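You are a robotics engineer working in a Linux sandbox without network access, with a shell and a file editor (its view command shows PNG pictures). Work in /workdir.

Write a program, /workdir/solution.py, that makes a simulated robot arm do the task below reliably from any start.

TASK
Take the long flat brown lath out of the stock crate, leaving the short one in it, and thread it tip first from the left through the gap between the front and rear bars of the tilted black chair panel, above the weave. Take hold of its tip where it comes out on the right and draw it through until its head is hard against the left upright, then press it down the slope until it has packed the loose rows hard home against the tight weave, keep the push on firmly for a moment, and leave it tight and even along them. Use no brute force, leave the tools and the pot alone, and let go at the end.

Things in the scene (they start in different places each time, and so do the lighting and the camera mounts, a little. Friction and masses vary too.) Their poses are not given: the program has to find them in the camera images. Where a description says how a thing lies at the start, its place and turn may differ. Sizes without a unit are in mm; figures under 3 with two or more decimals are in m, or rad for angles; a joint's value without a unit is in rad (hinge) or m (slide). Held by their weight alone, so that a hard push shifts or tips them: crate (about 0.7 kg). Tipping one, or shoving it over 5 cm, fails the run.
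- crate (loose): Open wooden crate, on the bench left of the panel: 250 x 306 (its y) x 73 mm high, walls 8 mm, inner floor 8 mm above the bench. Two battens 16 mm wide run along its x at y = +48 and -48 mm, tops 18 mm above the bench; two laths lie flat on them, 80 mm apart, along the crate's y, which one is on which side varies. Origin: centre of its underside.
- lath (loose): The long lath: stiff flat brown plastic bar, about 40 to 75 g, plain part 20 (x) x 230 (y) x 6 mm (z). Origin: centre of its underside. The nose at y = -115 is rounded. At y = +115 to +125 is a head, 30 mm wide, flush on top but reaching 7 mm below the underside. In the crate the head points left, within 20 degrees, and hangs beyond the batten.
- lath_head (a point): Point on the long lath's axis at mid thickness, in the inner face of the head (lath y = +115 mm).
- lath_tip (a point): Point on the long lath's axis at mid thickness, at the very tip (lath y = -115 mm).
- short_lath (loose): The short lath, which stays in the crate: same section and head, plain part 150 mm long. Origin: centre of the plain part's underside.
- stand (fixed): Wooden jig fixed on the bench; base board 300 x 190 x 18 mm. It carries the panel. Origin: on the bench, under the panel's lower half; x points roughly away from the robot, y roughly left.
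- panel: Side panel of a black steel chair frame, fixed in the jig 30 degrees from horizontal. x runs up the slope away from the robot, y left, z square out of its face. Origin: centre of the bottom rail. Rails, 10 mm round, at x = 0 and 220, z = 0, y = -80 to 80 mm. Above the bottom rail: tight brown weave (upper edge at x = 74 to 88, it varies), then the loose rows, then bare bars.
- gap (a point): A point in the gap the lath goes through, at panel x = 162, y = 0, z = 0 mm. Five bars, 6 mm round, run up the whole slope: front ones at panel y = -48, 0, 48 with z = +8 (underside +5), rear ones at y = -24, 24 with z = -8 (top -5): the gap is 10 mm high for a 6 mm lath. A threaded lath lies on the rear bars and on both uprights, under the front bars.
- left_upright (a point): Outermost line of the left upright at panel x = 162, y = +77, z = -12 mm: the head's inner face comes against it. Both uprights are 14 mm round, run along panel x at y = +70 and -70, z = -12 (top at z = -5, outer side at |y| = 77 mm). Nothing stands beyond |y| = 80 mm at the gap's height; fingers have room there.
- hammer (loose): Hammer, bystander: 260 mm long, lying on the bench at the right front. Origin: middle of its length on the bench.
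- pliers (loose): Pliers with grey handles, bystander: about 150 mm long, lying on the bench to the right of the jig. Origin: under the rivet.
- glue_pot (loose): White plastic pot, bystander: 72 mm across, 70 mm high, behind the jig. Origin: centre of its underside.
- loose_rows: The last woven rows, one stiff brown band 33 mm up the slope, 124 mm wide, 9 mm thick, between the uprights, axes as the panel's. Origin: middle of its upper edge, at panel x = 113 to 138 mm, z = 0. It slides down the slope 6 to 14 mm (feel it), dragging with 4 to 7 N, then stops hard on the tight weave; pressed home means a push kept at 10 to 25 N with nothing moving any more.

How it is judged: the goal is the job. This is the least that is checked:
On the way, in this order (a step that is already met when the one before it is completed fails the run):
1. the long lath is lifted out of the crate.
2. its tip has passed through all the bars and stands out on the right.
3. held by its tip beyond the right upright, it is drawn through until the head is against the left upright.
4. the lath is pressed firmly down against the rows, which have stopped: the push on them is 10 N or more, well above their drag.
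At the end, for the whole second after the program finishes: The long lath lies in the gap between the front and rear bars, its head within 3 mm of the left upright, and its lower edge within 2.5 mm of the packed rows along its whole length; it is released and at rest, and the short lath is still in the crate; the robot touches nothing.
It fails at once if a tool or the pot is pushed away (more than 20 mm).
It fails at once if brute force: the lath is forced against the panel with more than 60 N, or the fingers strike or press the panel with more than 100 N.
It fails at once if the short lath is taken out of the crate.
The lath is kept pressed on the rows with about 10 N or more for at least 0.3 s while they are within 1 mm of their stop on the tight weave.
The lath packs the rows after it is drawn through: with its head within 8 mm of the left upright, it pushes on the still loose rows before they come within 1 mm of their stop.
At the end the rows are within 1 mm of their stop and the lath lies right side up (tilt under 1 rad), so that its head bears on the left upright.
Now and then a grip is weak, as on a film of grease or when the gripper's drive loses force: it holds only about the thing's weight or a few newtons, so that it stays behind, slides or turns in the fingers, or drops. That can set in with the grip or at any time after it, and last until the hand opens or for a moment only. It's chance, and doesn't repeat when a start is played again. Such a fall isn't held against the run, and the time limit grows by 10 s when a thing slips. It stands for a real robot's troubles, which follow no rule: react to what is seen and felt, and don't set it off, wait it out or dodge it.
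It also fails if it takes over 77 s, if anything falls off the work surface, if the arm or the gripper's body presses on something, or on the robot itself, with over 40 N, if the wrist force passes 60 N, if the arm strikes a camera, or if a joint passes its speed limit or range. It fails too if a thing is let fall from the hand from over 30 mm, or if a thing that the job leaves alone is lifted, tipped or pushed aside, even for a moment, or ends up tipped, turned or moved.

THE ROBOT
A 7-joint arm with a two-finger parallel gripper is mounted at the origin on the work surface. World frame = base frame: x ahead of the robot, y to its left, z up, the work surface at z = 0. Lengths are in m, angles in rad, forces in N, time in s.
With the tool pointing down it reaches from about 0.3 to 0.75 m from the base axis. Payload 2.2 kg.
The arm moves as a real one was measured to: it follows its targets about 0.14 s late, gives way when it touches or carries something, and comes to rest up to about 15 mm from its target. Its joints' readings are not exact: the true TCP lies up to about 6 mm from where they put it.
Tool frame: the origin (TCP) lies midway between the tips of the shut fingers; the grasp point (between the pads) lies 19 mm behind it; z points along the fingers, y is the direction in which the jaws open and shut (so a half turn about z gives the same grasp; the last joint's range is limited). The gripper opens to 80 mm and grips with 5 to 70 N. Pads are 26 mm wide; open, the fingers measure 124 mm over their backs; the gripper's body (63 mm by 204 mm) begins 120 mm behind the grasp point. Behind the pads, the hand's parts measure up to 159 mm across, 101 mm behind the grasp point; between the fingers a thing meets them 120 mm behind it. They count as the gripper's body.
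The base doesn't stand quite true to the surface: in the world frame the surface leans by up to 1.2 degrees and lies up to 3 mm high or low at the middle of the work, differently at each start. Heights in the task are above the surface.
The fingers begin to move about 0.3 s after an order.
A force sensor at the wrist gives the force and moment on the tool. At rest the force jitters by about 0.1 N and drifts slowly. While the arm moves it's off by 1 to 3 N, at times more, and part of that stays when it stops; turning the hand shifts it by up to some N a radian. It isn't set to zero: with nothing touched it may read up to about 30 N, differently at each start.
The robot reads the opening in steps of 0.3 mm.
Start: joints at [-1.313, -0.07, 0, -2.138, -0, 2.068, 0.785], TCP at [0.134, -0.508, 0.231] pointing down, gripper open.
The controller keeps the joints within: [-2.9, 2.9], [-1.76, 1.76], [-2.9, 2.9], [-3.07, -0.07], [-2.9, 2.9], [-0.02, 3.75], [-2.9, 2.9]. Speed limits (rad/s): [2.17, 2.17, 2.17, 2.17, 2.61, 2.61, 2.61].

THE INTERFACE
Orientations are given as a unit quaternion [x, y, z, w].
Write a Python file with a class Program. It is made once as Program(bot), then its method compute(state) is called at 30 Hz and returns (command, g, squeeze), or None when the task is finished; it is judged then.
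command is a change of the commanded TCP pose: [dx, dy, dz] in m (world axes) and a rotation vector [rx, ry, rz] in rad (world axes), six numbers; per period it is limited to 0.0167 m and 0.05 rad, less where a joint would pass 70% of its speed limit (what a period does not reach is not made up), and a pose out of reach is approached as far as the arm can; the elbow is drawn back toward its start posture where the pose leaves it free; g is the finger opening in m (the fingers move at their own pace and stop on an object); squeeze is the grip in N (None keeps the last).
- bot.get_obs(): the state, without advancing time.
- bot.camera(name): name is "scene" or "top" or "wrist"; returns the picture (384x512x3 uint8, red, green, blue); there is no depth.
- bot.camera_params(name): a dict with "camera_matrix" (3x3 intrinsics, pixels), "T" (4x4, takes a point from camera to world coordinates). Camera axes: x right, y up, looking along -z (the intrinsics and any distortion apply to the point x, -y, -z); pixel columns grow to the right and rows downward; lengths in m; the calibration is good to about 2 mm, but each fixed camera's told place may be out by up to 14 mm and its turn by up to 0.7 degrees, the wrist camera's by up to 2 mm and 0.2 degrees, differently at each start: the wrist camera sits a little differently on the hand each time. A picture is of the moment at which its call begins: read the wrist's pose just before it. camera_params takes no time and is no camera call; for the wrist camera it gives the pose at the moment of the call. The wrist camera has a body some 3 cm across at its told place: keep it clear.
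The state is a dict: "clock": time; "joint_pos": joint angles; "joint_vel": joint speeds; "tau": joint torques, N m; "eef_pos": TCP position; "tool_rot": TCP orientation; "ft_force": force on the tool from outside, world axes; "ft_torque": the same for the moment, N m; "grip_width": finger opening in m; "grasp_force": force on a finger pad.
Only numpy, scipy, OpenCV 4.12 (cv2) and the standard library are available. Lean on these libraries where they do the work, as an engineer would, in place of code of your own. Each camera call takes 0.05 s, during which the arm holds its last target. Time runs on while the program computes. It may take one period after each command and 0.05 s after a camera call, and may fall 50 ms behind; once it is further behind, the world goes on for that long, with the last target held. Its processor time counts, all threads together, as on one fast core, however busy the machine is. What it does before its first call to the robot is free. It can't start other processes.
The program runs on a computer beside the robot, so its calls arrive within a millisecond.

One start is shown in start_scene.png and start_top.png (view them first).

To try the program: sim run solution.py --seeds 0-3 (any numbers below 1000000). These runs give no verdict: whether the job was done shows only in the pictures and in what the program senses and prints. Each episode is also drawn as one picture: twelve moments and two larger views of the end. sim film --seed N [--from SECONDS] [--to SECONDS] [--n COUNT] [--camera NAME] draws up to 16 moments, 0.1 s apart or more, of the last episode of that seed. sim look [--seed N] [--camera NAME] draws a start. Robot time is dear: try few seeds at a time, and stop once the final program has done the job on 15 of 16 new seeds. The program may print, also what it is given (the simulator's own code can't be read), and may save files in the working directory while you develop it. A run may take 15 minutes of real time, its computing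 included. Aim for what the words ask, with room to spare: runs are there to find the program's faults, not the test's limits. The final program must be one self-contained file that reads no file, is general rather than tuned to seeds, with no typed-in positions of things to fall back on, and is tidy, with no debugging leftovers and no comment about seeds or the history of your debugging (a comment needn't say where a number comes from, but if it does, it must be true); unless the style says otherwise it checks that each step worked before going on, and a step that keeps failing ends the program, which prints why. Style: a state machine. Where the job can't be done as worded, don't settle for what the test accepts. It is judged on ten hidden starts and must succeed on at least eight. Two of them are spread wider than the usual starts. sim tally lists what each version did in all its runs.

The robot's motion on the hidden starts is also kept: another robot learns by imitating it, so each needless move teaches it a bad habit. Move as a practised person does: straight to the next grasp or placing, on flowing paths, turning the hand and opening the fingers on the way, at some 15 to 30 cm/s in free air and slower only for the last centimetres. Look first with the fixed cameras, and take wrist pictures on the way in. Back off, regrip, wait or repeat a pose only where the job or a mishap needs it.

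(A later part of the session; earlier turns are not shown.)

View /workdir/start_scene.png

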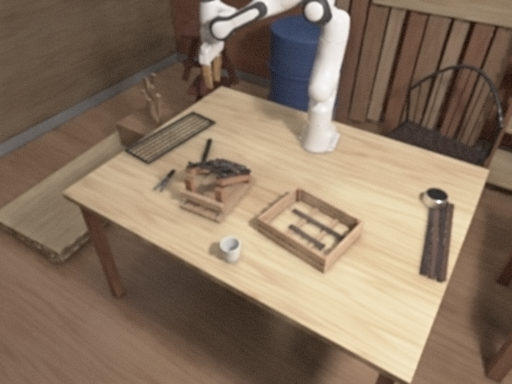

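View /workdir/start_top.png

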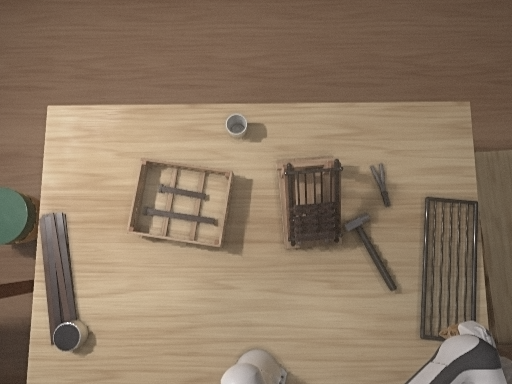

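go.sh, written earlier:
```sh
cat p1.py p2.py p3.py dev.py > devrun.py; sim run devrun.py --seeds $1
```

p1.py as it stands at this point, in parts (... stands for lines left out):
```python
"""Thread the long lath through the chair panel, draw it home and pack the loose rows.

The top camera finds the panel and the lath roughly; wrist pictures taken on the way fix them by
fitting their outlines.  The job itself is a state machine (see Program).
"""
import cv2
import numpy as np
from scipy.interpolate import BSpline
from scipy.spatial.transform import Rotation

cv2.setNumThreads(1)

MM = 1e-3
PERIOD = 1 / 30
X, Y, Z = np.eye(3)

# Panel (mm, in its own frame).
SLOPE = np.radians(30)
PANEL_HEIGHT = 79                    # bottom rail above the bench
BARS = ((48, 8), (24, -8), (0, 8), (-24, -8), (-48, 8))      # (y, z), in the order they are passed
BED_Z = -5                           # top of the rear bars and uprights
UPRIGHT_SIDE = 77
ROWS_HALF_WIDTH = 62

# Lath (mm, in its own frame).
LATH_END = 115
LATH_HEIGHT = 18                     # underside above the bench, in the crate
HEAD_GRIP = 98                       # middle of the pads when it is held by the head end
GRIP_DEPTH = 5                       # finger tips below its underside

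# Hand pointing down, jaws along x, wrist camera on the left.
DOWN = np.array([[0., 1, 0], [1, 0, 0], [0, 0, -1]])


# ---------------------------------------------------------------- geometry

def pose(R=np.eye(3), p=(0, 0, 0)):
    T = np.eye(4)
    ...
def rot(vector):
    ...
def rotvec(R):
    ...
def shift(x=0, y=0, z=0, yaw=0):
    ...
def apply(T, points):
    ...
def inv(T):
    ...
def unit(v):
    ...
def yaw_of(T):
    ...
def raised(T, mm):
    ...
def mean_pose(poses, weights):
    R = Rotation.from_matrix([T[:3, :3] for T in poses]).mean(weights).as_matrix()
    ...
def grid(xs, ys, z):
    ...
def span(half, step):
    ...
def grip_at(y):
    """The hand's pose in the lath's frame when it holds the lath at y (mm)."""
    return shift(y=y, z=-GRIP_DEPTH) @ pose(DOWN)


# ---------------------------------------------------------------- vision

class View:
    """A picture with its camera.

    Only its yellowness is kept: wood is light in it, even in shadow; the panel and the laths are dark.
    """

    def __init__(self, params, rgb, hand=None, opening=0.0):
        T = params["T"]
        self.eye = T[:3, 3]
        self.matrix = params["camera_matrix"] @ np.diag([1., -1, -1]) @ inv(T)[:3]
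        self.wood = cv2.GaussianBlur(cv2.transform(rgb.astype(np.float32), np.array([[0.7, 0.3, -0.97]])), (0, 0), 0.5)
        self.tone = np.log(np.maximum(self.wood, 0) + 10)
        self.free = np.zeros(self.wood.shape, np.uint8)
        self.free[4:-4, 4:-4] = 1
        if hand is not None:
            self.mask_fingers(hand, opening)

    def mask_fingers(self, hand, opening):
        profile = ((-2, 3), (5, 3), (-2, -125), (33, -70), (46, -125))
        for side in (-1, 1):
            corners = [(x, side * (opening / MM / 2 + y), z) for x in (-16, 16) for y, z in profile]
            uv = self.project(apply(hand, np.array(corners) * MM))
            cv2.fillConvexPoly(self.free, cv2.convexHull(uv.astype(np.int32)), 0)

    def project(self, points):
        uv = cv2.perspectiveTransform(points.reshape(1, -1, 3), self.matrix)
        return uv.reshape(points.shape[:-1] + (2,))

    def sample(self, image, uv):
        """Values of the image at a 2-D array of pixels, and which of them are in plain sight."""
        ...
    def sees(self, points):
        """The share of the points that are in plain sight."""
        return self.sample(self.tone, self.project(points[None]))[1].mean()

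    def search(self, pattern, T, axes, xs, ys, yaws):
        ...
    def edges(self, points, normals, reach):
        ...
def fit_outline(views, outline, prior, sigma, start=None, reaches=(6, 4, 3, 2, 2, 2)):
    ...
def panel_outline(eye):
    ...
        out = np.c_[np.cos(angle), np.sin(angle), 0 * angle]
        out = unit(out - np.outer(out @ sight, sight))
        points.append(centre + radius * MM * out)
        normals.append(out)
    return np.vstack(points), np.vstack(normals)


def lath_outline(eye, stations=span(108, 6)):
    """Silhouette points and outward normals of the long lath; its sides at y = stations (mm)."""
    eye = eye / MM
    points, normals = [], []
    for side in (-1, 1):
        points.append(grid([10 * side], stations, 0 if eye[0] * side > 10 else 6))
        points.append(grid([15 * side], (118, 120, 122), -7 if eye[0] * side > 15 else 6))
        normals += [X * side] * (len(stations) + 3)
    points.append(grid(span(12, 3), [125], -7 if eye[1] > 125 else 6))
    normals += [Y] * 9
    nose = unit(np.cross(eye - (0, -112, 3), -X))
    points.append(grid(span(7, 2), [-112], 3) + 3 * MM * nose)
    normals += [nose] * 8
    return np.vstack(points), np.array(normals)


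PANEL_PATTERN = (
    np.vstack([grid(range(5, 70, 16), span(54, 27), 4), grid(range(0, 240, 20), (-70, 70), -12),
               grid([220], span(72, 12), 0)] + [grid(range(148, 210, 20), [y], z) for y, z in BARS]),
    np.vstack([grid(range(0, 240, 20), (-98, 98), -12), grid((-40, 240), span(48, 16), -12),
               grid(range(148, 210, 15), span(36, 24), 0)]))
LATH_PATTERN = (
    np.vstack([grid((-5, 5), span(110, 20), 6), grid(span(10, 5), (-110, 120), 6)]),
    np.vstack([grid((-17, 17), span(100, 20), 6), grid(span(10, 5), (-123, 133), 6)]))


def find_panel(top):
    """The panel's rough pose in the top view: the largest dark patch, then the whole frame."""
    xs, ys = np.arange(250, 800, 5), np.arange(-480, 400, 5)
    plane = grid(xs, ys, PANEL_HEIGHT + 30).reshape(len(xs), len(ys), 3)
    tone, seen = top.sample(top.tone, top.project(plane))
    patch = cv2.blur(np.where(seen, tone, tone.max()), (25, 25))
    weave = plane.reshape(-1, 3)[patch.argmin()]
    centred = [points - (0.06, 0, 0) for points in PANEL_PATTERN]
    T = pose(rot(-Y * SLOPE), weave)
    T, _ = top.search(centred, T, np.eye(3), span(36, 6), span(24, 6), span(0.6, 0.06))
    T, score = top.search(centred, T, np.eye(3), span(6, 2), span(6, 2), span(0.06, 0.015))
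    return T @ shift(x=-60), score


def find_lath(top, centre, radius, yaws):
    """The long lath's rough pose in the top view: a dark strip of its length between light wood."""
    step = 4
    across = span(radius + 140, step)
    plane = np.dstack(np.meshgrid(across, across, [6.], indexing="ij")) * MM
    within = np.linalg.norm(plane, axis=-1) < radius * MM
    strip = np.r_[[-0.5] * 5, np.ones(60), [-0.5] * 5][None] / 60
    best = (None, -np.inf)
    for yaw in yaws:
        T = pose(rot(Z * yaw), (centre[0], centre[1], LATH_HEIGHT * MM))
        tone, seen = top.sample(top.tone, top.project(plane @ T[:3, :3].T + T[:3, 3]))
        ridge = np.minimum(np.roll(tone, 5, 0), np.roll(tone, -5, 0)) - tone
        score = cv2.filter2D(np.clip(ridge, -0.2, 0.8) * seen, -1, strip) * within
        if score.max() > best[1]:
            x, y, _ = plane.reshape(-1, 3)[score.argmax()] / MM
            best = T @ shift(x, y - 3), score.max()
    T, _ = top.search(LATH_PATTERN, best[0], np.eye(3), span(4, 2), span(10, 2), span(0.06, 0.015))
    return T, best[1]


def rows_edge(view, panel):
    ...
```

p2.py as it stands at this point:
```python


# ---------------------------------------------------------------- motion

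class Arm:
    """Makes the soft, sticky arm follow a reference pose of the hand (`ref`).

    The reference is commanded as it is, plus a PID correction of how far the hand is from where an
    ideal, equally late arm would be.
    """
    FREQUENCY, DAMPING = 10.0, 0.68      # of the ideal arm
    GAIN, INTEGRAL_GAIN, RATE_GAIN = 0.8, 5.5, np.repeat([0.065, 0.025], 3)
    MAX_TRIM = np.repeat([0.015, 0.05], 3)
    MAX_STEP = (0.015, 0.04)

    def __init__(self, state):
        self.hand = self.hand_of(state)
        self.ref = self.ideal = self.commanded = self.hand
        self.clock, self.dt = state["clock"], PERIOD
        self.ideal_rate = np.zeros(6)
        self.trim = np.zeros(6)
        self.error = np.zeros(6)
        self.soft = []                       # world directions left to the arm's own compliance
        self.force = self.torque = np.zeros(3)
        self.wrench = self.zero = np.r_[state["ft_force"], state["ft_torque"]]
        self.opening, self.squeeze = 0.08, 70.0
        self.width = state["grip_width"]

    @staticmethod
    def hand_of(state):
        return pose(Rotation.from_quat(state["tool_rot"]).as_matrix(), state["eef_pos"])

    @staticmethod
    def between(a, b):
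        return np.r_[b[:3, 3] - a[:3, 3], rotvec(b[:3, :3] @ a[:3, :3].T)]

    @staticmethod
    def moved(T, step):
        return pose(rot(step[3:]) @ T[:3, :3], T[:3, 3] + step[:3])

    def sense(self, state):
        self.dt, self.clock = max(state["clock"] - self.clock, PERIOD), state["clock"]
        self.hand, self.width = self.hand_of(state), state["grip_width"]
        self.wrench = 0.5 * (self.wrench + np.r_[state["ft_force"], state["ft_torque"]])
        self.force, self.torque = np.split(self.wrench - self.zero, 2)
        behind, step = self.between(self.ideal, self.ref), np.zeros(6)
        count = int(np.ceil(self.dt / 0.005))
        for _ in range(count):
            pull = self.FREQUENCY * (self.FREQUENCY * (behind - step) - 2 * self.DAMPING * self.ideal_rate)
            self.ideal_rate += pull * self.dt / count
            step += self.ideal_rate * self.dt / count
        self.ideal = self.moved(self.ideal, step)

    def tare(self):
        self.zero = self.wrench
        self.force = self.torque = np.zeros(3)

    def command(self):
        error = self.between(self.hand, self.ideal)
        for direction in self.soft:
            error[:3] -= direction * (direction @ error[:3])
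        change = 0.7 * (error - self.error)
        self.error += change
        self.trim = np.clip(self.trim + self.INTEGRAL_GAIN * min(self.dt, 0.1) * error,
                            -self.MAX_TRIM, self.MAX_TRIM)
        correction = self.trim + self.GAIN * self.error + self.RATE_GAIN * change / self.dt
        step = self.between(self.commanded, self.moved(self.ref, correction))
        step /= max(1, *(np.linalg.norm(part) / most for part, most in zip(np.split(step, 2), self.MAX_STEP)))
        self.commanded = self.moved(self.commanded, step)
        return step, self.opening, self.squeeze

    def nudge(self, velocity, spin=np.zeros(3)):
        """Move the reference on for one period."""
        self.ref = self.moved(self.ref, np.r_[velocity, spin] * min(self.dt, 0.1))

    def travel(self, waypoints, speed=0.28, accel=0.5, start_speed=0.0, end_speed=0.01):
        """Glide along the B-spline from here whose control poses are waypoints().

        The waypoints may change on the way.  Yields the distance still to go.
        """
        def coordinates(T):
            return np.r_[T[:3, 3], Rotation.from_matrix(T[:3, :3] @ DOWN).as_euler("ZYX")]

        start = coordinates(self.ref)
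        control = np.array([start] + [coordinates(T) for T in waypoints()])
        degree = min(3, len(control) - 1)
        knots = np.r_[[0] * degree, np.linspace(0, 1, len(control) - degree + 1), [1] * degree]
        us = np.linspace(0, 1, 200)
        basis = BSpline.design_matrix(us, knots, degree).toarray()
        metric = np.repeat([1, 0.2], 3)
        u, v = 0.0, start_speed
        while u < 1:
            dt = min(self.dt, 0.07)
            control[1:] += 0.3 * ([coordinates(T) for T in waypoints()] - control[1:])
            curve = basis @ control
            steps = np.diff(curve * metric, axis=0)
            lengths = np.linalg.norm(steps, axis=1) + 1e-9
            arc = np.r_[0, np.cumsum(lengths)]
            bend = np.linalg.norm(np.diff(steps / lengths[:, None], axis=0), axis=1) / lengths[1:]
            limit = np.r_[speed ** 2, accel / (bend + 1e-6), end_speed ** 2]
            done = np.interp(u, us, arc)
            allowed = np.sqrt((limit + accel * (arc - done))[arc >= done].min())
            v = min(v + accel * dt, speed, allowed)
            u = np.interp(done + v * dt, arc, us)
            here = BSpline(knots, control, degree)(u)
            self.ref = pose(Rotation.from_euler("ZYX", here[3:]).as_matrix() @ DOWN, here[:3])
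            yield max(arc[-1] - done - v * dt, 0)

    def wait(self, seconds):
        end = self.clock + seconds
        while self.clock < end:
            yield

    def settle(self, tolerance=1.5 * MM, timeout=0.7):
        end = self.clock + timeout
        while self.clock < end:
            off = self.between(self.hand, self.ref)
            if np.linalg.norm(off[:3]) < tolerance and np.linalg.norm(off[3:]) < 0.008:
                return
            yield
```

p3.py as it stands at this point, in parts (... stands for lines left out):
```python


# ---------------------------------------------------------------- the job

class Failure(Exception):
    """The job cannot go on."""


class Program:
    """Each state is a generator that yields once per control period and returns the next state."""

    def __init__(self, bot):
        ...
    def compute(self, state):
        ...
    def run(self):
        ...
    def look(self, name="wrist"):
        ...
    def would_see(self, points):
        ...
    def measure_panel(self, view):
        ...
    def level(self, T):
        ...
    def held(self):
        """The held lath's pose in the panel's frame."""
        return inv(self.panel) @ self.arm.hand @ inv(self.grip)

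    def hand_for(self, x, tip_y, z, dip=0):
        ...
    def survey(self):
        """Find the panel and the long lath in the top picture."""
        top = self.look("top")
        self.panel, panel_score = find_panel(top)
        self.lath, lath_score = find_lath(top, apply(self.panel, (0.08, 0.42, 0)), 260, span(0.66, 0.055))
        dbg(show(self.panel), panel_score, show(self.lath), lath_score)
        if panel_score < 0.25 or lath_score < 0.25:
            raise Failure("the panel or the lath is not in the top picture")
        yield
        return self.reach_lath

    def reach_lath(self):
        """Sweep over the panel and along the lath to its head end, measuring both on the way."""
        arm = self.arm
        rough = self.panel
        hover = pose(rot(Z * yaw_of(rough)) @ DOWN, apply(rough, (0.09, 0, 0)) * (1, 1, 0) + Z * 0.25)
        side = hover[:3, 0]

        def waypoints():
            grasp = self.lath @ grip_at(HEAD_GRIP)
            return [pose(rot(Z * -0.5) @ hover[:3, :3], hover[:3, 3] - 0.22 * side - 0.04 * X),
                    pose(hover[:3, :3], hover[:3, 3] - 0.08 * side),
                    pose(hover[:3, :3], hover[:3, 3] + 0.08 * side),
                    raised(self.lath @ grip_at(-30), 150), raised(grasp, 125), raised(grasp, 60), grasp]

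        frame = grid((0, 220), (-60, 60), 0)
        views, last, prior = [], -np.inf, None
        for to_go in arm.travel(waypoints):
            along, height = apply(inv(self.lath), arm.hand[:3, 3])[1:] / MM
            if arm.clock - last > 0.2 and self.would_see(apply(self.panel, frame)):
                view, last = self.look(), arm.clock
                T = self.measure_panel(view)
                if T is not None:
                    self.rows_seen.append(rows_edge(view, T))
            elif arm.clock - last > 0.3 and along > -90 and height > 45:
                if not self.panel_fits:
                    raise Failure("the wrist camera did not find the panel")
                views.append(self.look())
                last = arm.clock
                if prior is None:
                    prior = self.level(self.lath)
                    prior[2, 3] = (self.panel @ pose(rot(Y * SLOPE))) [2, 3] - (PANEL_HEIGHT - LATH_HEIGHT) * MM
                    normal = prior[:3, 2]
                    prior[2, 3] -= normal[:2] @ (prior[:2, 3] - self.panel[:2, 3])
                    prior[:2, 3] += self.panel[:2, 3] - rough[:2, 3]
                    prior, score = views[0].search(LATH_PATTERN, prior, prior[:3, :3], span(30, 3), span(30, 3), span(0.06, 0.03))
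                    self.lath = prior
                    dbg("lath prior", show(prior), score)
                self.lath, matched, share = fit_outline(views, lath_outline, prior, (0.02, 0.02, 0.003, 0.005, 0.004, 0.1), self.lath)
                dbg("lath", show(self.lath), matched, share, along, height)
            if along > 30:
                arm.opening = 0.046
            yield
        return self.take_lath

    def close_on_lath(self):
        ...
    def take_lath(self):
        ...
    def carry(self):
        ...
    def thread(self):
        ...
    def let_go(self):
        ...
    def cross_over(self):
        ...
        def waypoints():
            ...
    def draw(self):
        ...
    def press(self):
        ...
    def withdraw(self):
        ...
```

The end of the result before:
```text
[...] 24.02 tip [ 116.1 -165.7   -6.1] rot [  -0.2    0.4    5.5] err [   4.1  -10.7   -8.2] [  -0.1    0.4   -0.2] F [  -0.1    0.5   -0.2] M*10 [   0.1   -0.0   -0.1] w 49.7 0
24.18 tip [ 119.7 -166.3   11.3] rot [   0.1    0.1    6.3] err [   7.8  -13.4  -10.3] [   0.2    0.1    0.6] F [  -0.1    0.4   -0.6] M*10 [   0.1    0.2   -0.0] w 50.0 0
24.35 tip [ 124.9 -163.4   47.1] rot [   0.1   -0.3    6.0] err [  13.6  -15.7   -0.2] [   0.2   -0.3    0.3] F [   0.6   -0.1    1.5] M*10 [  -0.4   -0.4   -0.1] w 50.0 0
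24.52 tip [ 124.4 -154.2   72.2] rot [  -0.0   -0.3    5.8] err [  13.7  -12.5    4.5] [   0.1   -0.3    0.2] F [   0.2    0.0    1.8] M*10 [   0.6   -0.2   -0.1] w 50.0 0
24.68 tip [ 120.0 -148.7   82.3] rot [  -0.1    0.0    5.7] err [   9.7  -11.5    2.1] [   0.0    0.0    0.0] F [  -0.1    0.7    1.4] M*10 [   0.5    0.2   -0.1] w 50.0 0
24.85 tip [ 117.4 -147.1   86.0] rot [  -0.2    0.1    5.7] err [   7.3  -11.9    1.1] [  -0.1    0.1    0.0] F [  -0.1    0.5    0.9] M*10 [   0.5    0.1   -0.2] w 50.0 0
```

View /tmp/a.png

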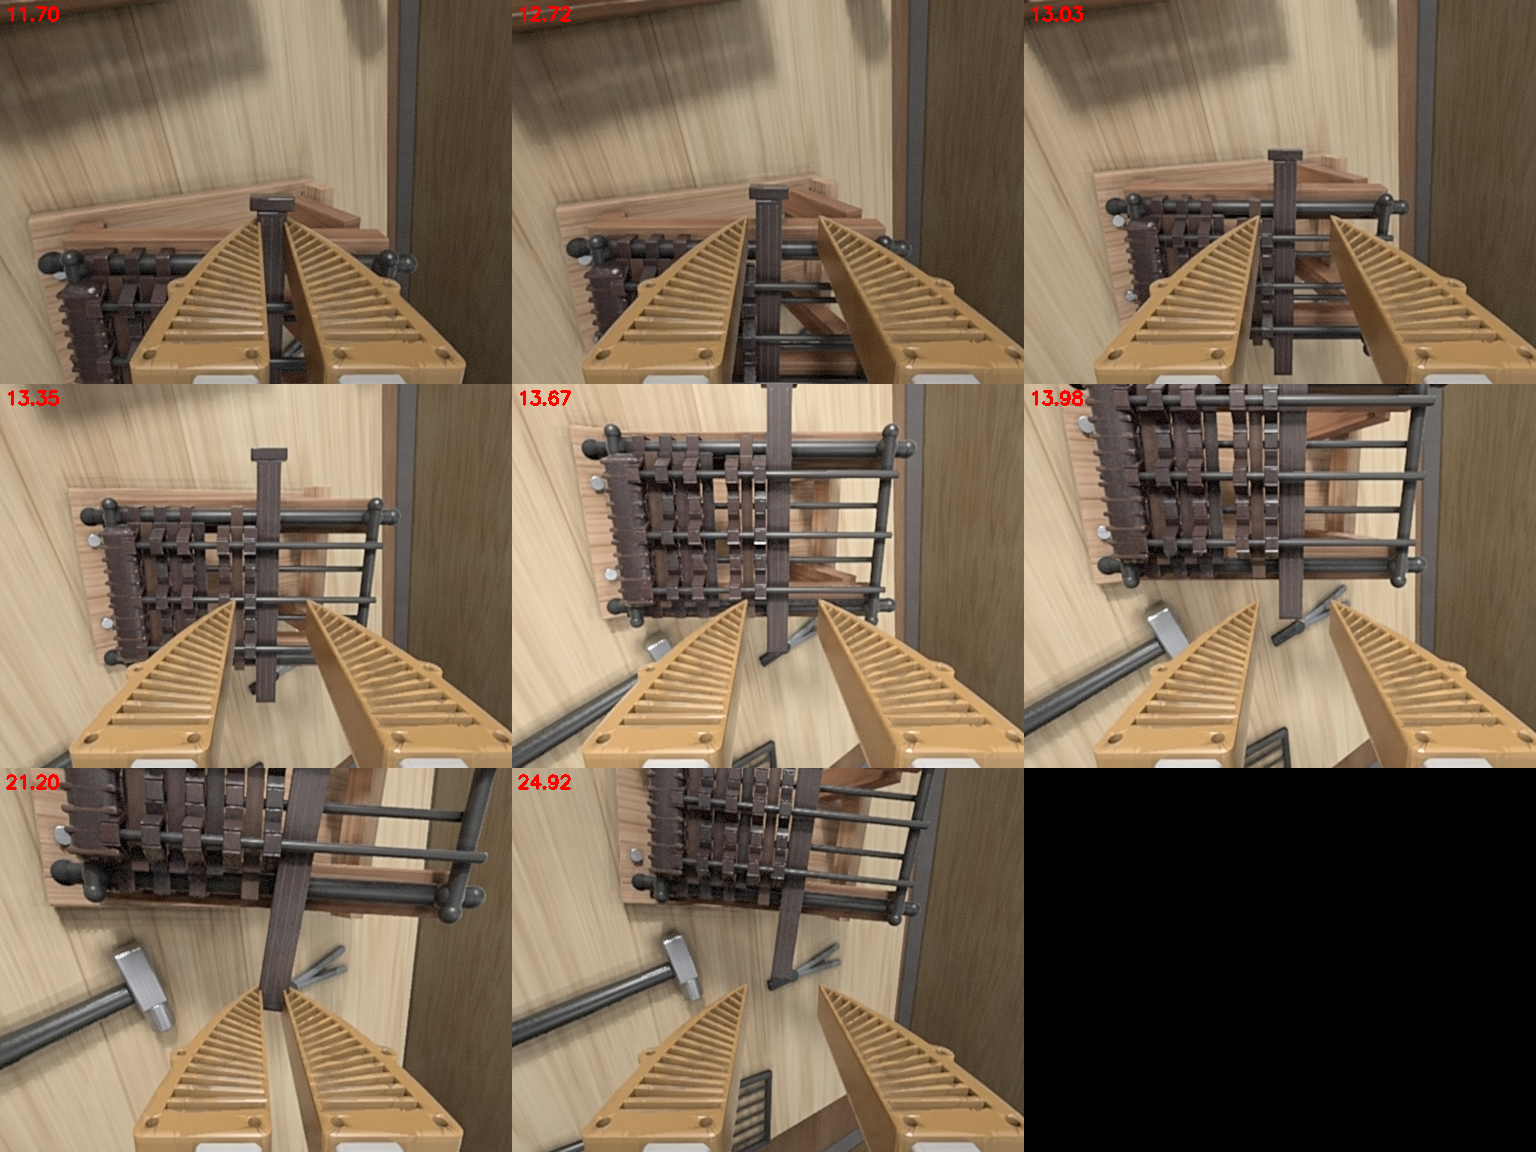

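```bash
cd /workdir; python3 - <<'E'
s=open('p1.py').read()
a=s.index('class View:');b=s.index('    def mask_fingers')
s=s[:a]+'''class View:
    """A camera at one moment and, once `take` has been called, its picture.

    Only the picture's yellowness is kept: wood is light in it, even in shadow, and the panel and
    the laths are dark.
    """

    def __init__(self, params, hand=None, opening=0.0):
        T = params["T"]
        self.eye, self.hand = T[:3, 3], hand
        self.matrix = params["camera_matrix"] @ np.diag([1., -1, -1]) @ inv(T)[:3]
        self.wood = self.tone = None
        self.free = np.zeros((384, 512), np.uint8)
        self.free[4:-4, 4:-4] = 1
        if hand is not None:
            self.mask_fingers(hand, opening)

    def take(self, rgb):
        yellowness = cv2.transform(rgb.astype(np.float32), np.array([[0.7, 0.3, -0.97]]))
        self.wood = cv2.GaussianBlur(yellowness, (0, 0), 0.5)
        self.tone = np.log(np.maximum(self.wood, 0) + 10)
        return self

'''+s[b:]
s=s.replace("self.sample(self.tone, self.project(points[None]))[1].mean()","self.sample(self.free, self.project(points[None]))[1].mean()")
s=s.replace("GRIP_DEPTH = 5 ","TIP_GRIP = -99                       # and when it is held by the tip\nPAD_HALF_WIDTH = 13\nGRIP_DEPTH = 5 ")
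s=s.replace("ROWS_HALF_WIDTH = 62\n","ROWS_HALF_WIDTH = 62\nROWS_HIGHEST = 138                   # the loose rows' upper edge lies below this\n")
s=s.replace("def find_lath(top,","def find_lath(view,").replace('''rough pose in the top view: a dark strip''','''rough pose within `radius` mm of `centre`: a dark strip''').replace("a dark strip of its length between light wood.","a dark strip of its length on wood.")
a=s.index('def find_lath');s=s[:a]+s[a:].replace("top.","view.")
s=s.replace("def lath_outline(eye, stations=span(108, 6)):","def lath_outline(eye):").replace("of the long lath; its sides at y = stations (mm).","of the long lath.").replace("    eye = eye / MM\n","    eye, stations = eye / MM, span(108, 6)\n")
s=s.replace("def find_panel(top)",'''THREADED_PATTERN = (
    np.vstack([grid((-6, 6), span(110, 20), 6), grid(span(12, 4), (117, 123), 6)]),
    np.vstack([grid([14], span(100, 10), 6), grid((-14, 14), (-108, -100, 104, 111), 6),
               grid(span(12, 4), [130], 0), grid(span(6, 4), [-120], 3)]))


def find_panel(top)''').replace("(-123, 133), 6)]))\n\n\nTHREADED","(-123, 133), 6)]))\nTHREADED")
s+='''

def held_signs(view, grip):
    """Two measures (mm) of the lath in the fingers, in the frame that `grip` gives it.

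    The first is the y of the head's outer end, which grows if the lath slides back.  The second is
    where its flank is seen well beyond the fingers, which shrinks if the lath tips down.
    """
    lath = view.hand @ inv(grip)
    along = grip[1, 3] / MM
    side = -np.sign(apply(inv(lath), view.eye)[0])

    def profile(lines):
        return np.median(view.sample(view.wood, view.project(apply(lath, np.stack(lines))))[0], axis=0)

    light = 9 + np.median(profile([grid([x], along + span(10, 2), 6) for x in (0, 2 * side)]))
    ys, xs = np.arange(along + 5, 190, 0.5), np.arange(3, 16, 0.25)
    lengthwise = profile([grid([x], ys, 0) for x in (-4, 0, 4)]) > light
    across = profile([grid(xs * side, [along - y], 6) for y in range(90, 125, 4)]) > light
    return (ys[lengthwise.argmax()] if lengthwise.any() else np.nan,
            xs[across.argmax()] if across.any() else xs[-1])
'''
open('p1.py','w').write(s)

s=open('p2.py').read()
s=s.replace("np.repeat([0.015, 0.05], 3)","np.repeat([0.025, 0.06], 3)").replace("np.repeat([1, 0.2], 3)","np.repeat([1, 0.15], 3)")
s=s.replace("        self.width = state[\"grip_width\"]\n\n    @static","        self.width = state[\"grip_width\"]\n\n    @static")
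a=s.index('    def settle');s=s[:a].rstrip()+"\n"
s=s.replace('''    def nudge(''','''    def halt(self):
        """Make the hand's present pose the reference, and servo it in all directions."""
        self.ref = self.ideal = self.hand
        self.ideal_rate, self.error, self.soft = np.zeros(6), np.zeros(6), []

    def nudge(''')
s=s.replace("self.opening, self.squeeze = 0.08, 70.0","self.opening, self.squeeze = 0.08, FIRM_GRIP")
open('p2.py','w').write(s)
s=open('p1.py').read()
s=s.replace("# Hand pointing down,",'''# Forces (N) and finger openings (m).
FIRM_GRIP, LOOSE_GRIP = 70.0, 8.0
DRAW_FORCE, PACK_FORCE = 8.0, 18.0
JAM_FORCE, BUMP_FORCE = 6.0, 9.0
CLEAR_OPENING = 0.046
HOLDING = (0.012, 0.023)             # the soft pads give by some mm on the lath

# Hand pointing down,''')
open('p1.py','w').write(s)
E
cat > p3.py <<'E'


# ---------------------------------------------------------------- the job

class Failure(Exception):
    """The job cannot go on."""


class Program:
    """The state machine.  A state is a generator: it yields once per period and returns the next state.

    survey > reach_lath > take_lath > carry > thread > cross_over > draw > press > withdraw

    After a mishap: inspect_panel, put_back, find_again, back_off, or cross_over once more.
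    """
    MAX_ENTRIES = 5                  # into any one state

    def __init__(self, bot):
        self.bot = bot
        self.arm = None
        self.machine = self.run()
        self.panel = None            # world pose of the panel
        self.panel_fits = []         # (pose, weight) from wrist pictures
        self.rows_seen = []          # panel x of the loose rows' upper edge, mm
        self.lath = None             # world pose of the lath where it last lay
        self.lath_views = []         # wrist pictures of it lying there
        self.lath_prior = None       # (pose, spread) that its fit is drawn toward
        self.lath_found = False
        self.grip = None             # pose of the hand in the held lath's frame
        self.signs = None            # held_signs of a sound grip
        self.lane = 0.0              # panel x along which the lath is threaded, mm
        self.dip = 0.0               # how much lower than the hand the tip is aimed, mm

    def compute(self, state):
        if self.arm is None:
            self.arm = Arm(state)
        self.arm.sense(state)
        try:
            next(self.machine)
        except StopIteration:
            return None
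        return self.arm.command()

    def run(self):
        state, entries = self.survey, Counter()
        try:
            while state is not None:
                entries[state.__name__] += 1
                if entries[state.__name__] > self.MAX_ENTRIES:
                    raise Failure(f"{state.__name__} keeps failing")
                self.say(state.__name__)
                state = yield from state()
            self.say("done")
        except Failure as why:
            self.say(f"giving up: {why}")

    def say(self, text):
        print(f"{self.arm.clock:5.1f} s  {text}")

    # ---- looking

    def wrist_view(self):
        state = self.bot.get_obs()
        return View(self.bot.camera_params("wrist"), Arm.hand_of(state), state["grip_width"])

    def look(self):
        return self.wrist_view().take(self.bot.camera("wrist"))

    def fit_panel(self, view, start):
        """The panel's pose in this view and the weight it deserves (0 if it doesn't fit)."""
        T, matched, share = fit_outline([view], panel_outline, start, (0.02, 0.02, 0.02, 0.015, 0.015, 0.1))
        dbg("panel", show(T), matched, share)
        return (T, matched ** 2) if matched >= 80 and share > 0.55 else (start, 0)

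    def measure_panel(self, view):
        T = self.panel
        if not self.panel_fits:
            T, _ = view.search(PANEL_PATTERN, T, np.eye(3), span(39, 3), span(39, 3), span(0.06, 0.03))
        T, weight = self.fit_panel(view, T)
        if weight:
            self.panel_fits.append((T, weight))
            before, self.panel = self.panel, mean_pose(*zip(*self.panel_fits))
            self.lath = pose(p=self.panel[:3, 3] - before[:3, 3]) @ self.lath    # the top camera's error
            edge = rows_edge(view, T)
            dbg("rows", edge)
            if edge is not None:
                self.rows_seen.append(edge)

    def on_battens(self, T):
        """T at the lath's height over the bench and with the bench's lean, as the panel shows them."""
        bench = self.panel @ pose(rot(Y * SLOPE))
        x, y, _ = apply(inv(bench), T[:3, 3]) / MM
        return bench @ shift(x, y, LATH_HEIGHT - PANEL_HEIGHT, yaw_of(T) - yaw_of(self.panel))

    def measure_lath(self, view):
        """Refine the lying lath's pose with one more picture."""
        if not self.lath_views:
            T, _ = view.search(LATH_PATTERN, self.on_battens(self.lath), np.eye(3),
                               span(27, 3), span(27, 3), span(0.06, 0.03))
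            self.lath, self.lath_prior = T, (T, (0.02, 0.02, 0.004, 0.006, 0.003, 0.1))
        self.lath_views = self.lath_views[-3:] + [view]
        self.lath, matched, share = fit_outline(self.lath_views, lath_outline, *self.lath_prior, self.lath)
        self.lath_found = matched >= 50 and share > 0.55
        dbg("lath", show(self.lath), matched, share)

    def fit_threaded(self, view, reach):
        """The lath's pose in the gap, up to `reach` mm along it from where it was, or None."""
        T, _ = view.search(THREADED_PATTERN, self.lath, self.panel[:3, :3],
                           span(18, 2), span(reach, 2), span(0.08, 0.02))
        T, matched, share = fit_outline([view], lath_outline, T, (0.01, 0.003, 0.001, 0.002, 0.002, 0.05),
                                        reaches=(4, 3, 2, 2))
        dbg("threaded", show(inv(self.panel) @ T), matched, share)
        return T if matched >= 30 else None

    def has_slipped(self):
        """Look at the lath in the fingers.  Returns how far it slid back (mm) and whether it tipped."""
        head_end, flank = held_signs(self.look(), self.grip)
        dbg("held", head_end - self.signs[0], flank - self.signs[1], self.arm.width)
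        return np.nan_to_num(head_end - self.signs[0]), flank < self.signs[1] - 2

    # ---- the lath in the hand

    def holding(self):
        return HOLDING[0] < self.arm.width < HOLDING[1]

    def held(self):
        """The held lath's pose in the panel's frame."""
        return inv(self.panel) @ self.arm.hand @ inv(self.grip)

    def tip_y(self):
        return apply(self.held(), -Y * LATH_END * MM)[1] / MM

    def hand_for(self, tip_y, z, dip=0.0):
        """The hand's pose that holds the lath in its lane, underside at z, the tip `dip` lower (mm)."""
        along = self.grip[1, 3] / MM
        return (self.panel @ shift(self.lane, tip_y + LATH_END + along, z)
                @ pose(rot(X * dip / (LATH_END + along))) @ shift(y=-along) @ self.grip)

    def in_gap(self):
        """The world pose in which the held lath comes to lie on the rear bars."""
        x, y, _ = self.held()[:3, 3] / MM
        return self.panel @ shift(x, y, BED_Z)

    def close_on_lath(self):
        """Close the fingers, which centre and square the lath.  Returns whether they hold it."""
        arm = self.arm
        arm.opening, arm.squeeze = 0.0, FIRM_GRIP
        end, before, hand = arm.clock + 1.6, arm.width, arm.hand
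        while arm.clock < end and not (arm.width < HOLDING[1] and abs(arm.width - before) < 2e-4):
            before = arm.width
            if arm.width > 0.018:
                hand = arm.hand
            yield
        grip = inv(self.lath) @ hand
        self.grip = pose(rot(rotvec(grip[:3, :3] @ DOWN) * X) @ DOWN, grip[:3, 3] * (0, 1, 1))
        dbg("closed", arm.width, show(grip @ pose(DOWN)), arm.force)
        return self.holding()

    def let_go(self):
        arm = self.arm
        arm.opening, arm.squeeze = CLEAR_OPENING, FIRM_GRIP
        end = arm.clock + 1.2
        while arm.width < 0.027 and arm.clock < end:
            yield

    def bear(self, push, pull, speed):
        """One period of pushing the held lath down the slope and pulling it to the right (N).

        The lath twists in the soft pads as it is pushed, so the hand turns ahead until the moment
        shows that the push acts along the rows and not at their near corner.
        """
        arm, axes = self.arm, self.panel[:3, :3]
        arm.soft = [axes[:, 0], axes[:, 1]]
        force, moment = arm.force @ axes, -arm.torque @ axes[:, 2]
        lever = (UPRIGHT_SIDE - LATH_END + TIP_GRIP + ROWS_HALF_WIDTH - 15) * -MM
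        lead = rotvec(inv(self.panel)[:3, :3] @ arm.ref[:3, :3] @ DOWN)[2]
        spin = np.clip(0.4 * (max(force[0], 0) * lever - moment), -0.25, 0.25)
        spin = np.clip(spin, 5 * (0.0 - lead), 5 * (0.17 - lead))
        velocity = np.clip(0.011 * (force[:2] - (push, pull)), -speed, speed)
        arm.nudge(axes[:, :2] @ velocity, spin * axes[:, 2])
        return force

    def ease_off(self):
        """Take the load off the arm, so that it doesn't spring forward when the fingers open."""
        arm = self.arm
        end = arm.clock + 1.5
        while arm.clock < end and np.max(self.bear(1.0, 0.5, 0.08)[:2]) > 2.5:
            yield
        dbg("eased", show(self.held()), arm.force @ self.panel[:3, :3], arm.width)
        arm.halt()

    # ---- states

    def survey(self):
        """Find the panel and the long lath in the top picture."""
        top = View(self.bot.camera_params("top")).take(self.bot.camera("top"))
        self.panel, panel_score = find_panel(top)
        yield
        self.lath, lath_score = find_lath(top, apply(self.panel, (0.08, 0.42, 0)), 260, span(0.66, 0.055))
        dbg(show(self.panel), panel_score, show(self.lath), lath_score)
        if panel_score < 0.25 or lath_score < 0.25:
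            raise Failure("the panel or the lath is not in the top picture")
        return self.reach_lath

    def over_panel(self, aside, turn=0.0):
        """The hand pointing down, well above the panel and `aside` mm to the left of its middle."""
        x, y, _ = apply(self.panel, np.array([90, aside, 0]) * MM)
        return pose(rot(Z * (yaw_of(self.panel) + turn)) @ DOWN, (x, y, 0.25))

    def reach_lath(self):
        """Sweep over the panel and along the lath to its head end, measuring both on the way."""
        arm = self.arm
        sweep = [] if self.panel_fits else [
            shift(x=-40) @ self.over_panel(-220, -0.5), self.over_panel(-80), self.over_panel(80)]

        def waypoints():
            grasp = self.lath @ grip_at(HEAD_GRIP)
            return sweep + [raised(self.lath @ grip_at(-30), 155), raised(grasp, 130), raised(grasp, 60), grasp]

        frame = grid(span(110, 22) + 110, span(70, 20), 0)
        last = -np.inf
        for to_go in arm.travel(waypoints, speed=0.3):
            _, along, height = apply(inv(self.lath), arm.hand[:3, 3]) / MM
            if along > 30:
                arm.opening = CLEAR_OPENING
            if height > 110:
                arm.tare()
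            elif np.linalg.norm(arm.force) > BUMP_FORCE:
                arm.halt()
                if to_go < 5 * MM:
                    break
                self.say("the fingers met something on the way down")
                return self.find_again
            if along > -100 and not self.panel_fits:
                return self.inspect_panel
            if height < 50 and not self.lath_found:
                return self.find_again
            if along <= -100 and sweep and arm.clock - last > 0.2:
                if self.wrist_view().sees(apply(self.panel, frame)) > 0.85:
                    last = arm.clock
                    self.measure_panel(self.look())
            elif along > -70 and height > 50 and arm.clock - last > 0.3:
                last = arm.clock
                self.measure_lath(self.look())
            yield
        return self.take_lath

    def inspect_panel(self):
        """No picture of the sweep showed the panel well: go back and look at it from a standstill."""
        for _ in self.arm.travel(lambda: [self.over_panel(-80)]):
            yield
        yield from self.arm.wait(0.3)
        self.measure_panel(self.look())
        return self.reach_lath if self.panel_fits else self.inspect_panel

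    def take_lath(self):
        if not (yield from self.close_on_lath()):
            self.say("the fingers missed the lath")
            return self.find_again
        self.signs = held_signs(self.look(), self.grip)
        dbg("signs", self.signs)
        return self.carry

    def carry(self):
        """Lift the lath out of the crate and bring its tip up to the left upright."""
        arm = self.arm
        self.lane = (np.median(self.rows_seen) if self.rows_seen else ROWS_HIGHEST) + 18
        self.dip = 3.0
        route = [raised(arm.ref, 50), raised(arm.ref, 110), self.hand_for(125, 18), self.hand_for(88, 5, 2)]
        arm.tare()
        due = arm.clock + 0.6
        for to_go in arm.travel(lambda: route, speed=0.24, end_speed=0.05):
            tipped = False
            if arm.clock > due:
                due, (_, tipped) = arm.clock + 0.42, self.has_slipped()
            if tipped or not self.holding() or np.linalg.norm(arm.force) > BUMP_FORCE:
                self.say("the lath slipped or snagged")
                return self.put_back
            yield
        return self.thread

    def put_back(self):
        """Lay a lath that has turned in the fingers back where it lay, letting it hinge in a loose grip."""
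        arm = self.arm
        arm.halt()
        if arm.width > HOLDING[0]:
            arm.squeeze = LOOSE_GRIP
            down = self.lath @ self.grip
            height = max((arm.hand[2, 3] - down[2, 3]) / MM, 4)
            route = [raised(down, min(height, 110)), raised(down, min(height, 110) / 2), raised(down, 2)]
            for _ in arm.travel(lambda: route, speed=0.15):
                if arm.force[2] > BUMP_FORCE:
                    arm.halt()
                    break
                yield
        return self.find_again

    def find_again(self):
        """Open, rise and look for the lath, however it lies now."""
        arm = self.arm
        arm.halt()
        if arm.width > HOLDING[0]:
            yield from self.let_go()
        arm.opening = CLEAR_OPENING
        centre = (self.lath[:3, 3] + arm.hand[:3, 3] - 0.1 * arm.hand[:3, 0]) / 2
        above = pose(rot(Z * yaw_of(self.lath)) @ DOWN, centre * (1, 1, 0) + (0, -0.06, 0.24))
        route = [raised(arm.ref, 50), raised(arm.ref, 100), above]
        for _ in arm.travel(lambda: route):
            if arm.hand[2, 3] > 0.12:
                arm.opening = 0.08
            yield
        yield from arm.wait(0.2)
        view = self.look()
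        rough, score = find_lath(view, centre, 180, span(1.1, 0.055))
        if score < 0.2:
            raise Failure("the lath is lost")
        yield
        spread = (0.03, 0.03, 0.03, 0.15, 0.003, 0.1)
        fits = []
        for start in leaning_poses(view, self.on_battens(rough)):
            fits.append(fit_outline([view], lath_outline, start, spread, reaches=(8, 6, 4, 3, 2, 2)))
            yield
        self.lath, matched, share = max(fits, key=lambda fit: fit[1])
        dbg("again", score, show(self.lath), matched, share, [f[1] for f in fits])
        self.lath_views, self.lath_prior, self.lath_found = [view], (self.lath, spread), False
        return self.reach_lath

    def thread(self):
        """Lay the tip on the left upright and push the lath through until the fingers near the upright."""
        arm, axes = self.arm, self.panel[:3, :3]
        arm.tare()
        end = UPRIGHT_SIDE + 7 + PAD_HALF_WIDTH - self.grip[1, 3] / MM - LATH_END
        marks = [(76, 1, 1), (64, -4, 1), (52, -4, 1), (10, -4, 0.7), (-50, -4, 0)]
        ahead = [mark for mark in marks if end + 10 < mark[0] < self.tip_y() - 4] + [(end, -4, 0)]
        extra = self.dip - 3
        route = [self.hand_for(y, z, 3 * share + (extra if y > end else 0)) for y, z, share in ahead]
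        flowing = np.linalg.norm(arm.ideal_rate[:3])
        due = arm.clock + 0.7
        for to_go in arm.travel(lambda: route, speed=0.09, accel=0.2, start_speed=min(flowing, 0.05)):
            if arm.force @ axes[:, 1] > JAM_FORCE or not self.holding():
                return self.back_off
            if arm.clock > due:
                due = arm.clock + 0.6
                if self.has_slipped()[0] > 5:
                    return self.back_off
            yield
        self.lath = self.in_gap()
        yield from self.let_go()
        return self.cross_over

    def back_off(self):
        """The tip has met a bar, or the lath slid in the fingers: draw back a little and aim anew."""
        arm = self.arm
        arm.halt()
        slid, tipped = self.has_slipped()
        if abs(slid) > 2:
            self.grip = shift(y=-slid) @ self.grip
        tip = self.tip_y()
        self.say(f"the tip stopped at y = {tip:.0f} mm, the lath slid {slid:.0f} mm")
        if tip < -60 and (abs(slid) > 5 or not self.holding()):
            self.lath = self.in_gap()
            yield from self.let_go()
            return self.cross_over
        if not self.holding():
            return self.find_again
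        give_up_grip = (tipped and tip > 45) or self.grip[1, 3] < 55 * MM
        retreat = self.hand_for(110, 2) if give_up_grip else self.hand_for(tip + 15, -4, self.dip)
        out = [self.hand_for(max(tip, 65), -4), retreat] if give_up_grip else [retreat]
        for _ in arm.travel(lambda: out, speed=0.1):
            yield
        if give_up_grip:
            return self.put_back
        _, z = min(BARS + ((72, -12), (-68, -12)), key=lambda bar: abs(bar[0] + 3 - tip))
        self.dip += 4 * np.sign(z)
        self.lane += 2
        return self.thread

    def cross_over(self):
        """Pass over the panel, see how the released lath has settled, and come down on its tip.

        If the tip doesn't stand out far enough, come down on the head end to push it on.
        """
        arm = self.arm
        start, expected = arm.ref, self.lath
        from_left = apply(inv(self.panel), start[:3, 3])[1] > 0

        def tip_is_out():
            return apply(inv(self.panel) @ self.lath, Y * TIP_GRIP * MM)[1] / MM < -UPRIGHT_SIDE - 5 - PAD_HALF_WIDTH

        def waypoints():
            x, y, _ = (inv(self.panel) @ self.lath)[:3, 3] / MM
            grasp = self.lath @ shift(x=2) @ grip_at(TIP_GRIP if tip_is_out() else HEAD_GRIP)
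            middle = self.panel @ shift(x, 0 if from_left else -30, 70 if from_left else 110) @ pose(DOWN)
            return [start @ shift(z=-35), start @ shift(z=-65), middle,
                    grasp @ shift(z=-65), grasp @ shift(z=-35), grasp]

        fits, due = [], arm.clock
        arm.tare()
        for to_go in arm.travel(waypoints, speed=0.24):
            if arm.clock > due and len(fits) < 2 and arm.width > 0.04:
                if self.wrist_view().sees(apply(self.lath, grid([0], (-110, -50, 50, 135), 6))) == 1:
                    due, T = arm.clock + 0.3, self.fit_threaded(self.look(), 6 if fits else 20)
                    if T is not None:
                        fits.append(T)
                        self.lath = mean_pose(fits, None)
            if np.linalg.norm(arm.force) > BUMP_FORCE or (to_go < 0.04 and not fits):
                self.say("the threaded lath is not where it was expected")
                arm.halt()
                return self.cross_over
            yield
        arm.tare()
        if not (yield from self.close_on_lath()):
            self.say("the fingers missed the lath")
            yield from self.let_go()
            return self.cross_over
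        if self.grip[1, 3] < 0:
            return self.draw
        self.signs = held_signs(self.look(), self.grip)
        return self.thread

    def regrip(self, why):
        self.say(why)
        yield from self.ease_off()
        yield from self.let_go()
        return self.cross_over

    def draw(self):
        """Draw the lath by its tip until its head is hard against the left upright."""
        arm, axes = self.arm, self.panel[:3, :3]
        speed, end = 0.0, arm.clock + 4
        while True:
            x, y, _ = self.held()[:3, 3] / MM
            short = y + LATH_END - UPRIGHT_SIDE
            pull = arm.force @ axes[:, 1]
            self.lath = self.panel @ shift(x, max(y, UPRIGHT_SIDE - LATH_END), BED_Z)
            if pull > DRAW_FORCE - 1 and short < 6:
                dbg("drawn", short, arm.force @ axes)
                return self.press
            if short < -7 or not self.holding() or arm.clock > end or pull > 2 * DRAW_FORCE:
                return (yield from self.regrip("the head did not come home"))
            if short < 2:
                arm.soft = [axes[:, 1]]
            speed = min(speed + 0.3 * arm.dt, 0.06 if pull > 2.5 or short > 18 else 0.03)
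            arm.nudge(-speed * axes[:, 1])
            yield

    def press(self):
        """Push the rows home, and keep the push on once nothing moves any more."""
        arm = self.arm
        def hand():
            return apply(inv(self.panel), arm.hand[:3, 3]) / MM

        home, end = hand(), arm.clock + 7
        since, rest = arm.clock, hand()[0]
        while arm.clock - since < 0.8:
            push = arm.force @ self.panel[:3, 0]
            self.bear(PACK_FORCE, 1.5 if push < 13 else 4.0, 0.05)
            x, y, _ = hand()
            if push < PACK_FORCE - 3 or abs(x - rest) > 0.7:
                since, rest = arm.clock, x
            if not self.holding() or y < home[1] - 7 or x < home[0] - 45 or arm.clock > end:
                self.lath = self.lath @ shift(x=-8)
                return (yield from self.regrip("the grip gave way while pressing"))
            yield
        dbg("pressed", home - hand(), show(self.held()), arm.force @ self.panel[:3, :3], arm.torque @ self.panel[:3, :3], arm.width)
        dbg_look(self)
        yield from self.ease_off()
        self.lath = self.panel @ shift(hand()[0], UPRIGHT_SIDE - LATH_END, BED_Z)
        yield from self.let_go()
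        return self.withdraw

    def withdraw(self):
        """Lift the hand clear and check that the lath lies home, down and even."""
        arm = self.arm
        route = [arm.ref @ shift(z=-45), arm.ref @ shift(x=10, z=-80), arm.ref @ shift(x=70, z=-110)]
        for _ in arm.travel(lambda: route, speed=0.22):
            yield
        view = self.look()
        T = self.fit_threaded(view, 12)
        if T is None:
            raise Failure("the lath is not to be seen in the panel")
        self.lath = T
        lath = inv(self.fit_panel(view, self.panel)[0]) @ T
        x, y, _ = lath[:3, 3] / MM
        head_gap, skew = y + LATH_END - UPRIGHT_SIDE, np.degrees(yaw_of(lath))
        packed = np.median(self.rows_seen) + 10 - x if self.rows_seen else np.nan
        self.say(f"head {head_gap:.1f} mm from the upright, rows moved {packed:.1f} mm, skew {skew:.1f} degrees")
        if head_gap > 2.5 or abs(skew) > 0.8 or packed < 4:
            return self.cross_over
        return None
E
sed -i 's/^import cv2$/from collections import Counter\n\nimport cv2/' p1.py
cat >> p1.py <<'E'


def leaning_poses(view, flat):
    """Poses that look much like `flat` in the view, with either end lying low or up on something."""
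    for rises in ((0, 0), (-14, -14), (0, 55), (55, 0), (-14, 55), (55, -14), (55, 55)):
        ends = apply(flat, np.outer((-1, 1), Y) * LATH_END * MM)
        tip, head = ends + (view.eye - ends) * (np.array(rises) * MM / (view.eye[2] - ends[:, 2]))[:, None]
        along = unit(head - tip)
        across = unit(np.cross(along, flat[:3, 2]))
        yield pose(np.c_[across, along, np.cross(across, along)], (tip + head) / 2)
E
cat >> dev.py <<'E'
def dbg_look(s): s.look()
E
sh go.sh 0-1
```

```text
seed 0: ran (27.73 s)
  peaks (forces smoothed over 0.04 s; joint_speed as a share of its limit): {'wrist_N': 3.81, 'joint_speed': 0.43}
  printed:
      0.0 s  survey
       0.08 [ 449.02 -167.93   79.  ] [-11.17 -30.     0.  ] 0.6866 [584.34 230.8   18.  ] [2.29 0.   0.  ] 0.6237
      0.1 s  reach_lath
       2.45 panel [ 445.45 -171.54   79.77] [-11.77 -29.48   0.59] 180 0.9474
       2.45 rows 120.5
       2.67 panel [ 446.14 -171.36   79.61] [-11.83 -29.5    0.85] 212 0.9593
       2.67 rows 120.5
       3.95 lath [580.64 222.39  24.13] [2.   0.34 0.71] 85 0.8763
       4.27 lath [580.62 222.74  25.3 ] [1.98 0.34 0.6 ] 175 0.9459
       4.58 lath [580.71 222.22  25.18] [1.98 0.35 0.77] 262 0.9258
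       4.90 lath [580.84 221.95  24.8 ] [1.99 0.4  0.8 ] 343 0.9245
      5.5 s  take_lath
       6.15 closed 0.0159 [ 0.43 98.28 -7.9 ] [-0.23  0.01 -0.03] [-0.25 -0.24 -0.71]
       6.15 signs (np.float64(129.27906115676336), np.float64(11.25))
      6.2 s  carry
       6.77 held -1.5 0.0 0.0159
       7.22 held -3.5 -0.25 0.0159
       7.67 held -3.5 0.0 0.0159
      8.1 s  thread
       8.82 held -3.5 0.25 0.0159
       9.43 held -3.5 4.5 0.0159
       10.05 held -4.0 4.5 0.0159
       10.67 held -4.0 4.5 0.0159
     11.3 s  cross_over
       11.98 threaded [132.35  -1.27  -5.27] [ 0.04 -0.   -0.02] 56 0.6292
       12.30 threaded [132.27  -0.45  -6.02] [ 0.1   0.   -0.02] 64 0.6598
       14.12 closed 0.0156 [   4.41 -100.44   -8.51] [-0.07 -0.09 -0.05] [-0.51 -0.36  0.4 ]
     14.1 s  draw
     14.8 s  the head did not come home
       14.82 eased [132.3  -25.97   3.03] [ 0.02 -0.04  0.34] [ 0.43  1.29 -0.98] 0.0094
     15.4 s  cross_over
       16.62 threaded [132.54 -22.92  -6.6 ] [-0.05  0.   -0.  ] 61 0.6289
       18.60 closed 0.0085 [  3.11 -99.58  -7.1 ] [-0.06 -0.02  0.02] [-0.31 -0.23  0.63]
     18.6 s  the fingers missed the lath
     19.1 s  cross_over
     21.0 s  the threaded lath is not where it was expected
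     21.0 s  cross_over
       21.97 threaded [132.62 -22.68  -6.44] [-0.04  0.01 -0.02] 55 0.567
       22.28 threaded [132.69 -22.42  -7.06] [ 0.01  0.01 -0.02] 55 0.567
       24.07 closed 0.0082 [  2.99 -99.59  -7.35] [-0.07 -0.01  0.01] [-0.19 -0.34  0.02]
     24.1 s  the fingers missed the lath
     24.6 s  cross_over
     26.4 s  the threaded lath is not where it was expected
     26.4 s  giving up: cross_over keeps failing
    d/run_e31a.pkl
seed 1: ran (21.8 s)
  peaks (forces smoothed over 0.04 s; joint_speed as a share of its limit): {'wrist_N': 20.12, 'joint_speed': 0.52}
  printed:
      0.0 s  survey
       0.08 [450.88  13.7   79.  ] [ 10.31 -30.     0.  ] 0.8154 [467.9  360.88  18.  ] [-2.29  0.    0.  ] 0.6539
      0.1 s  reach_lath
       2.85 panel [460.93  -6.91  79.67] [  9.85 -28.95   0.29] 200 0.9524
       2.85 rows 118.0
       3.07 panel [461.29  -6.58  79.63] [  9.84 -28.85   0.29] 219 0.9125
       3.07 rows 117.5
       3.28 panel [461.02  -6.37  80.42] [  9.8  -28.62  -0.39] 140 0.9272
       3.28 rows 117.5
       4.20 lath [481.81 343.2   17.44] [-2.35  1.16 -0.15] 80 0.9091
       4.52 lath [482.   342.53  17.96] [-2.36  1.16 -0.2 ] 173 0.9351
       4.83 lath [482.12 342.17  19.44] [-2.31  1.17  0.16] 266 0.9433
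       5.15 lath [482.24 341.98  20.48] [-2.28  1.19  0.63] 340 0.9214
      5.7 s  take_lath
       6.40 closed 0.0159 [ 0.06 98.27 -8.15] [-0.08  0.03 -0.01] [-1.22 -0.18 -0.86]
       6.40 signs (np.float64(125.27412833375398), np.float64(9.25))
      6.4 s  carry
       7.02 held 0.0 0.0 0.0159
       7.47 held 0.0 0.0 0.0159
       7.92 held 1.5 0.75 0.0159
      8.1 s  thread
       8.80 held 1.0 -0.25 0.0159
       9.42 held 1.0 6.5 0.0159
       10.03 held 0.0 0.5 0.0159
       10.65 held -0.5 0.75 0.0159
     11.2 s  cross_over
       11.93 threaded [133.82  -0.76  -5.2 ] [-0.13  0.    0.  ] 77 0.8652
       12.25 threaded [133.79  -0.42  -7.38] [-0.02  0.01  0.04] 82 0.8454
       14.10 closed 0.0156 [   4.72 -100.76   -8.22] [-0.04 -0.07 -0.11] [-0.66 -0.78  0.1 ]
     14.1 s  draw
       15.50 drawn -2.1019 [-1.1   7.08 -0.39]
     15.5 s  press
       17.87 pressed [20.38 -0.18 -3.09] [100.03 -40.9   -0.81] [ 8.47 -0.19  0.02] [18.93  3.46 -1.46] [ 1.11 -5.81 -1.31] 0.0159
       18.78 eased [107.69 -40.99  -4.81] [8.19 0.86 0.52] [2.4  0.25 1.01] 0.0156
     19.2 s  withdraw
       20.45 threaded [122.54 -36.41  -7.28] [0.59 0.01 0.01] 71 0.732
       20.45 panel [462.14  -4.93  80.45] [  9.87 -28.71   0.32] 207 0.8519
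     20.4 s  head -0.0 mm from the upright, rows moved 6.4 mm, skew 0.6 degrees
     20.4 s  done
    d/run_29f5.pkl
seed 0 drawn, picture: /workdir/pics/film_19_0.png
seed 1 drawn, picture: /workdir/pics/film_19_1.png
2 run
```

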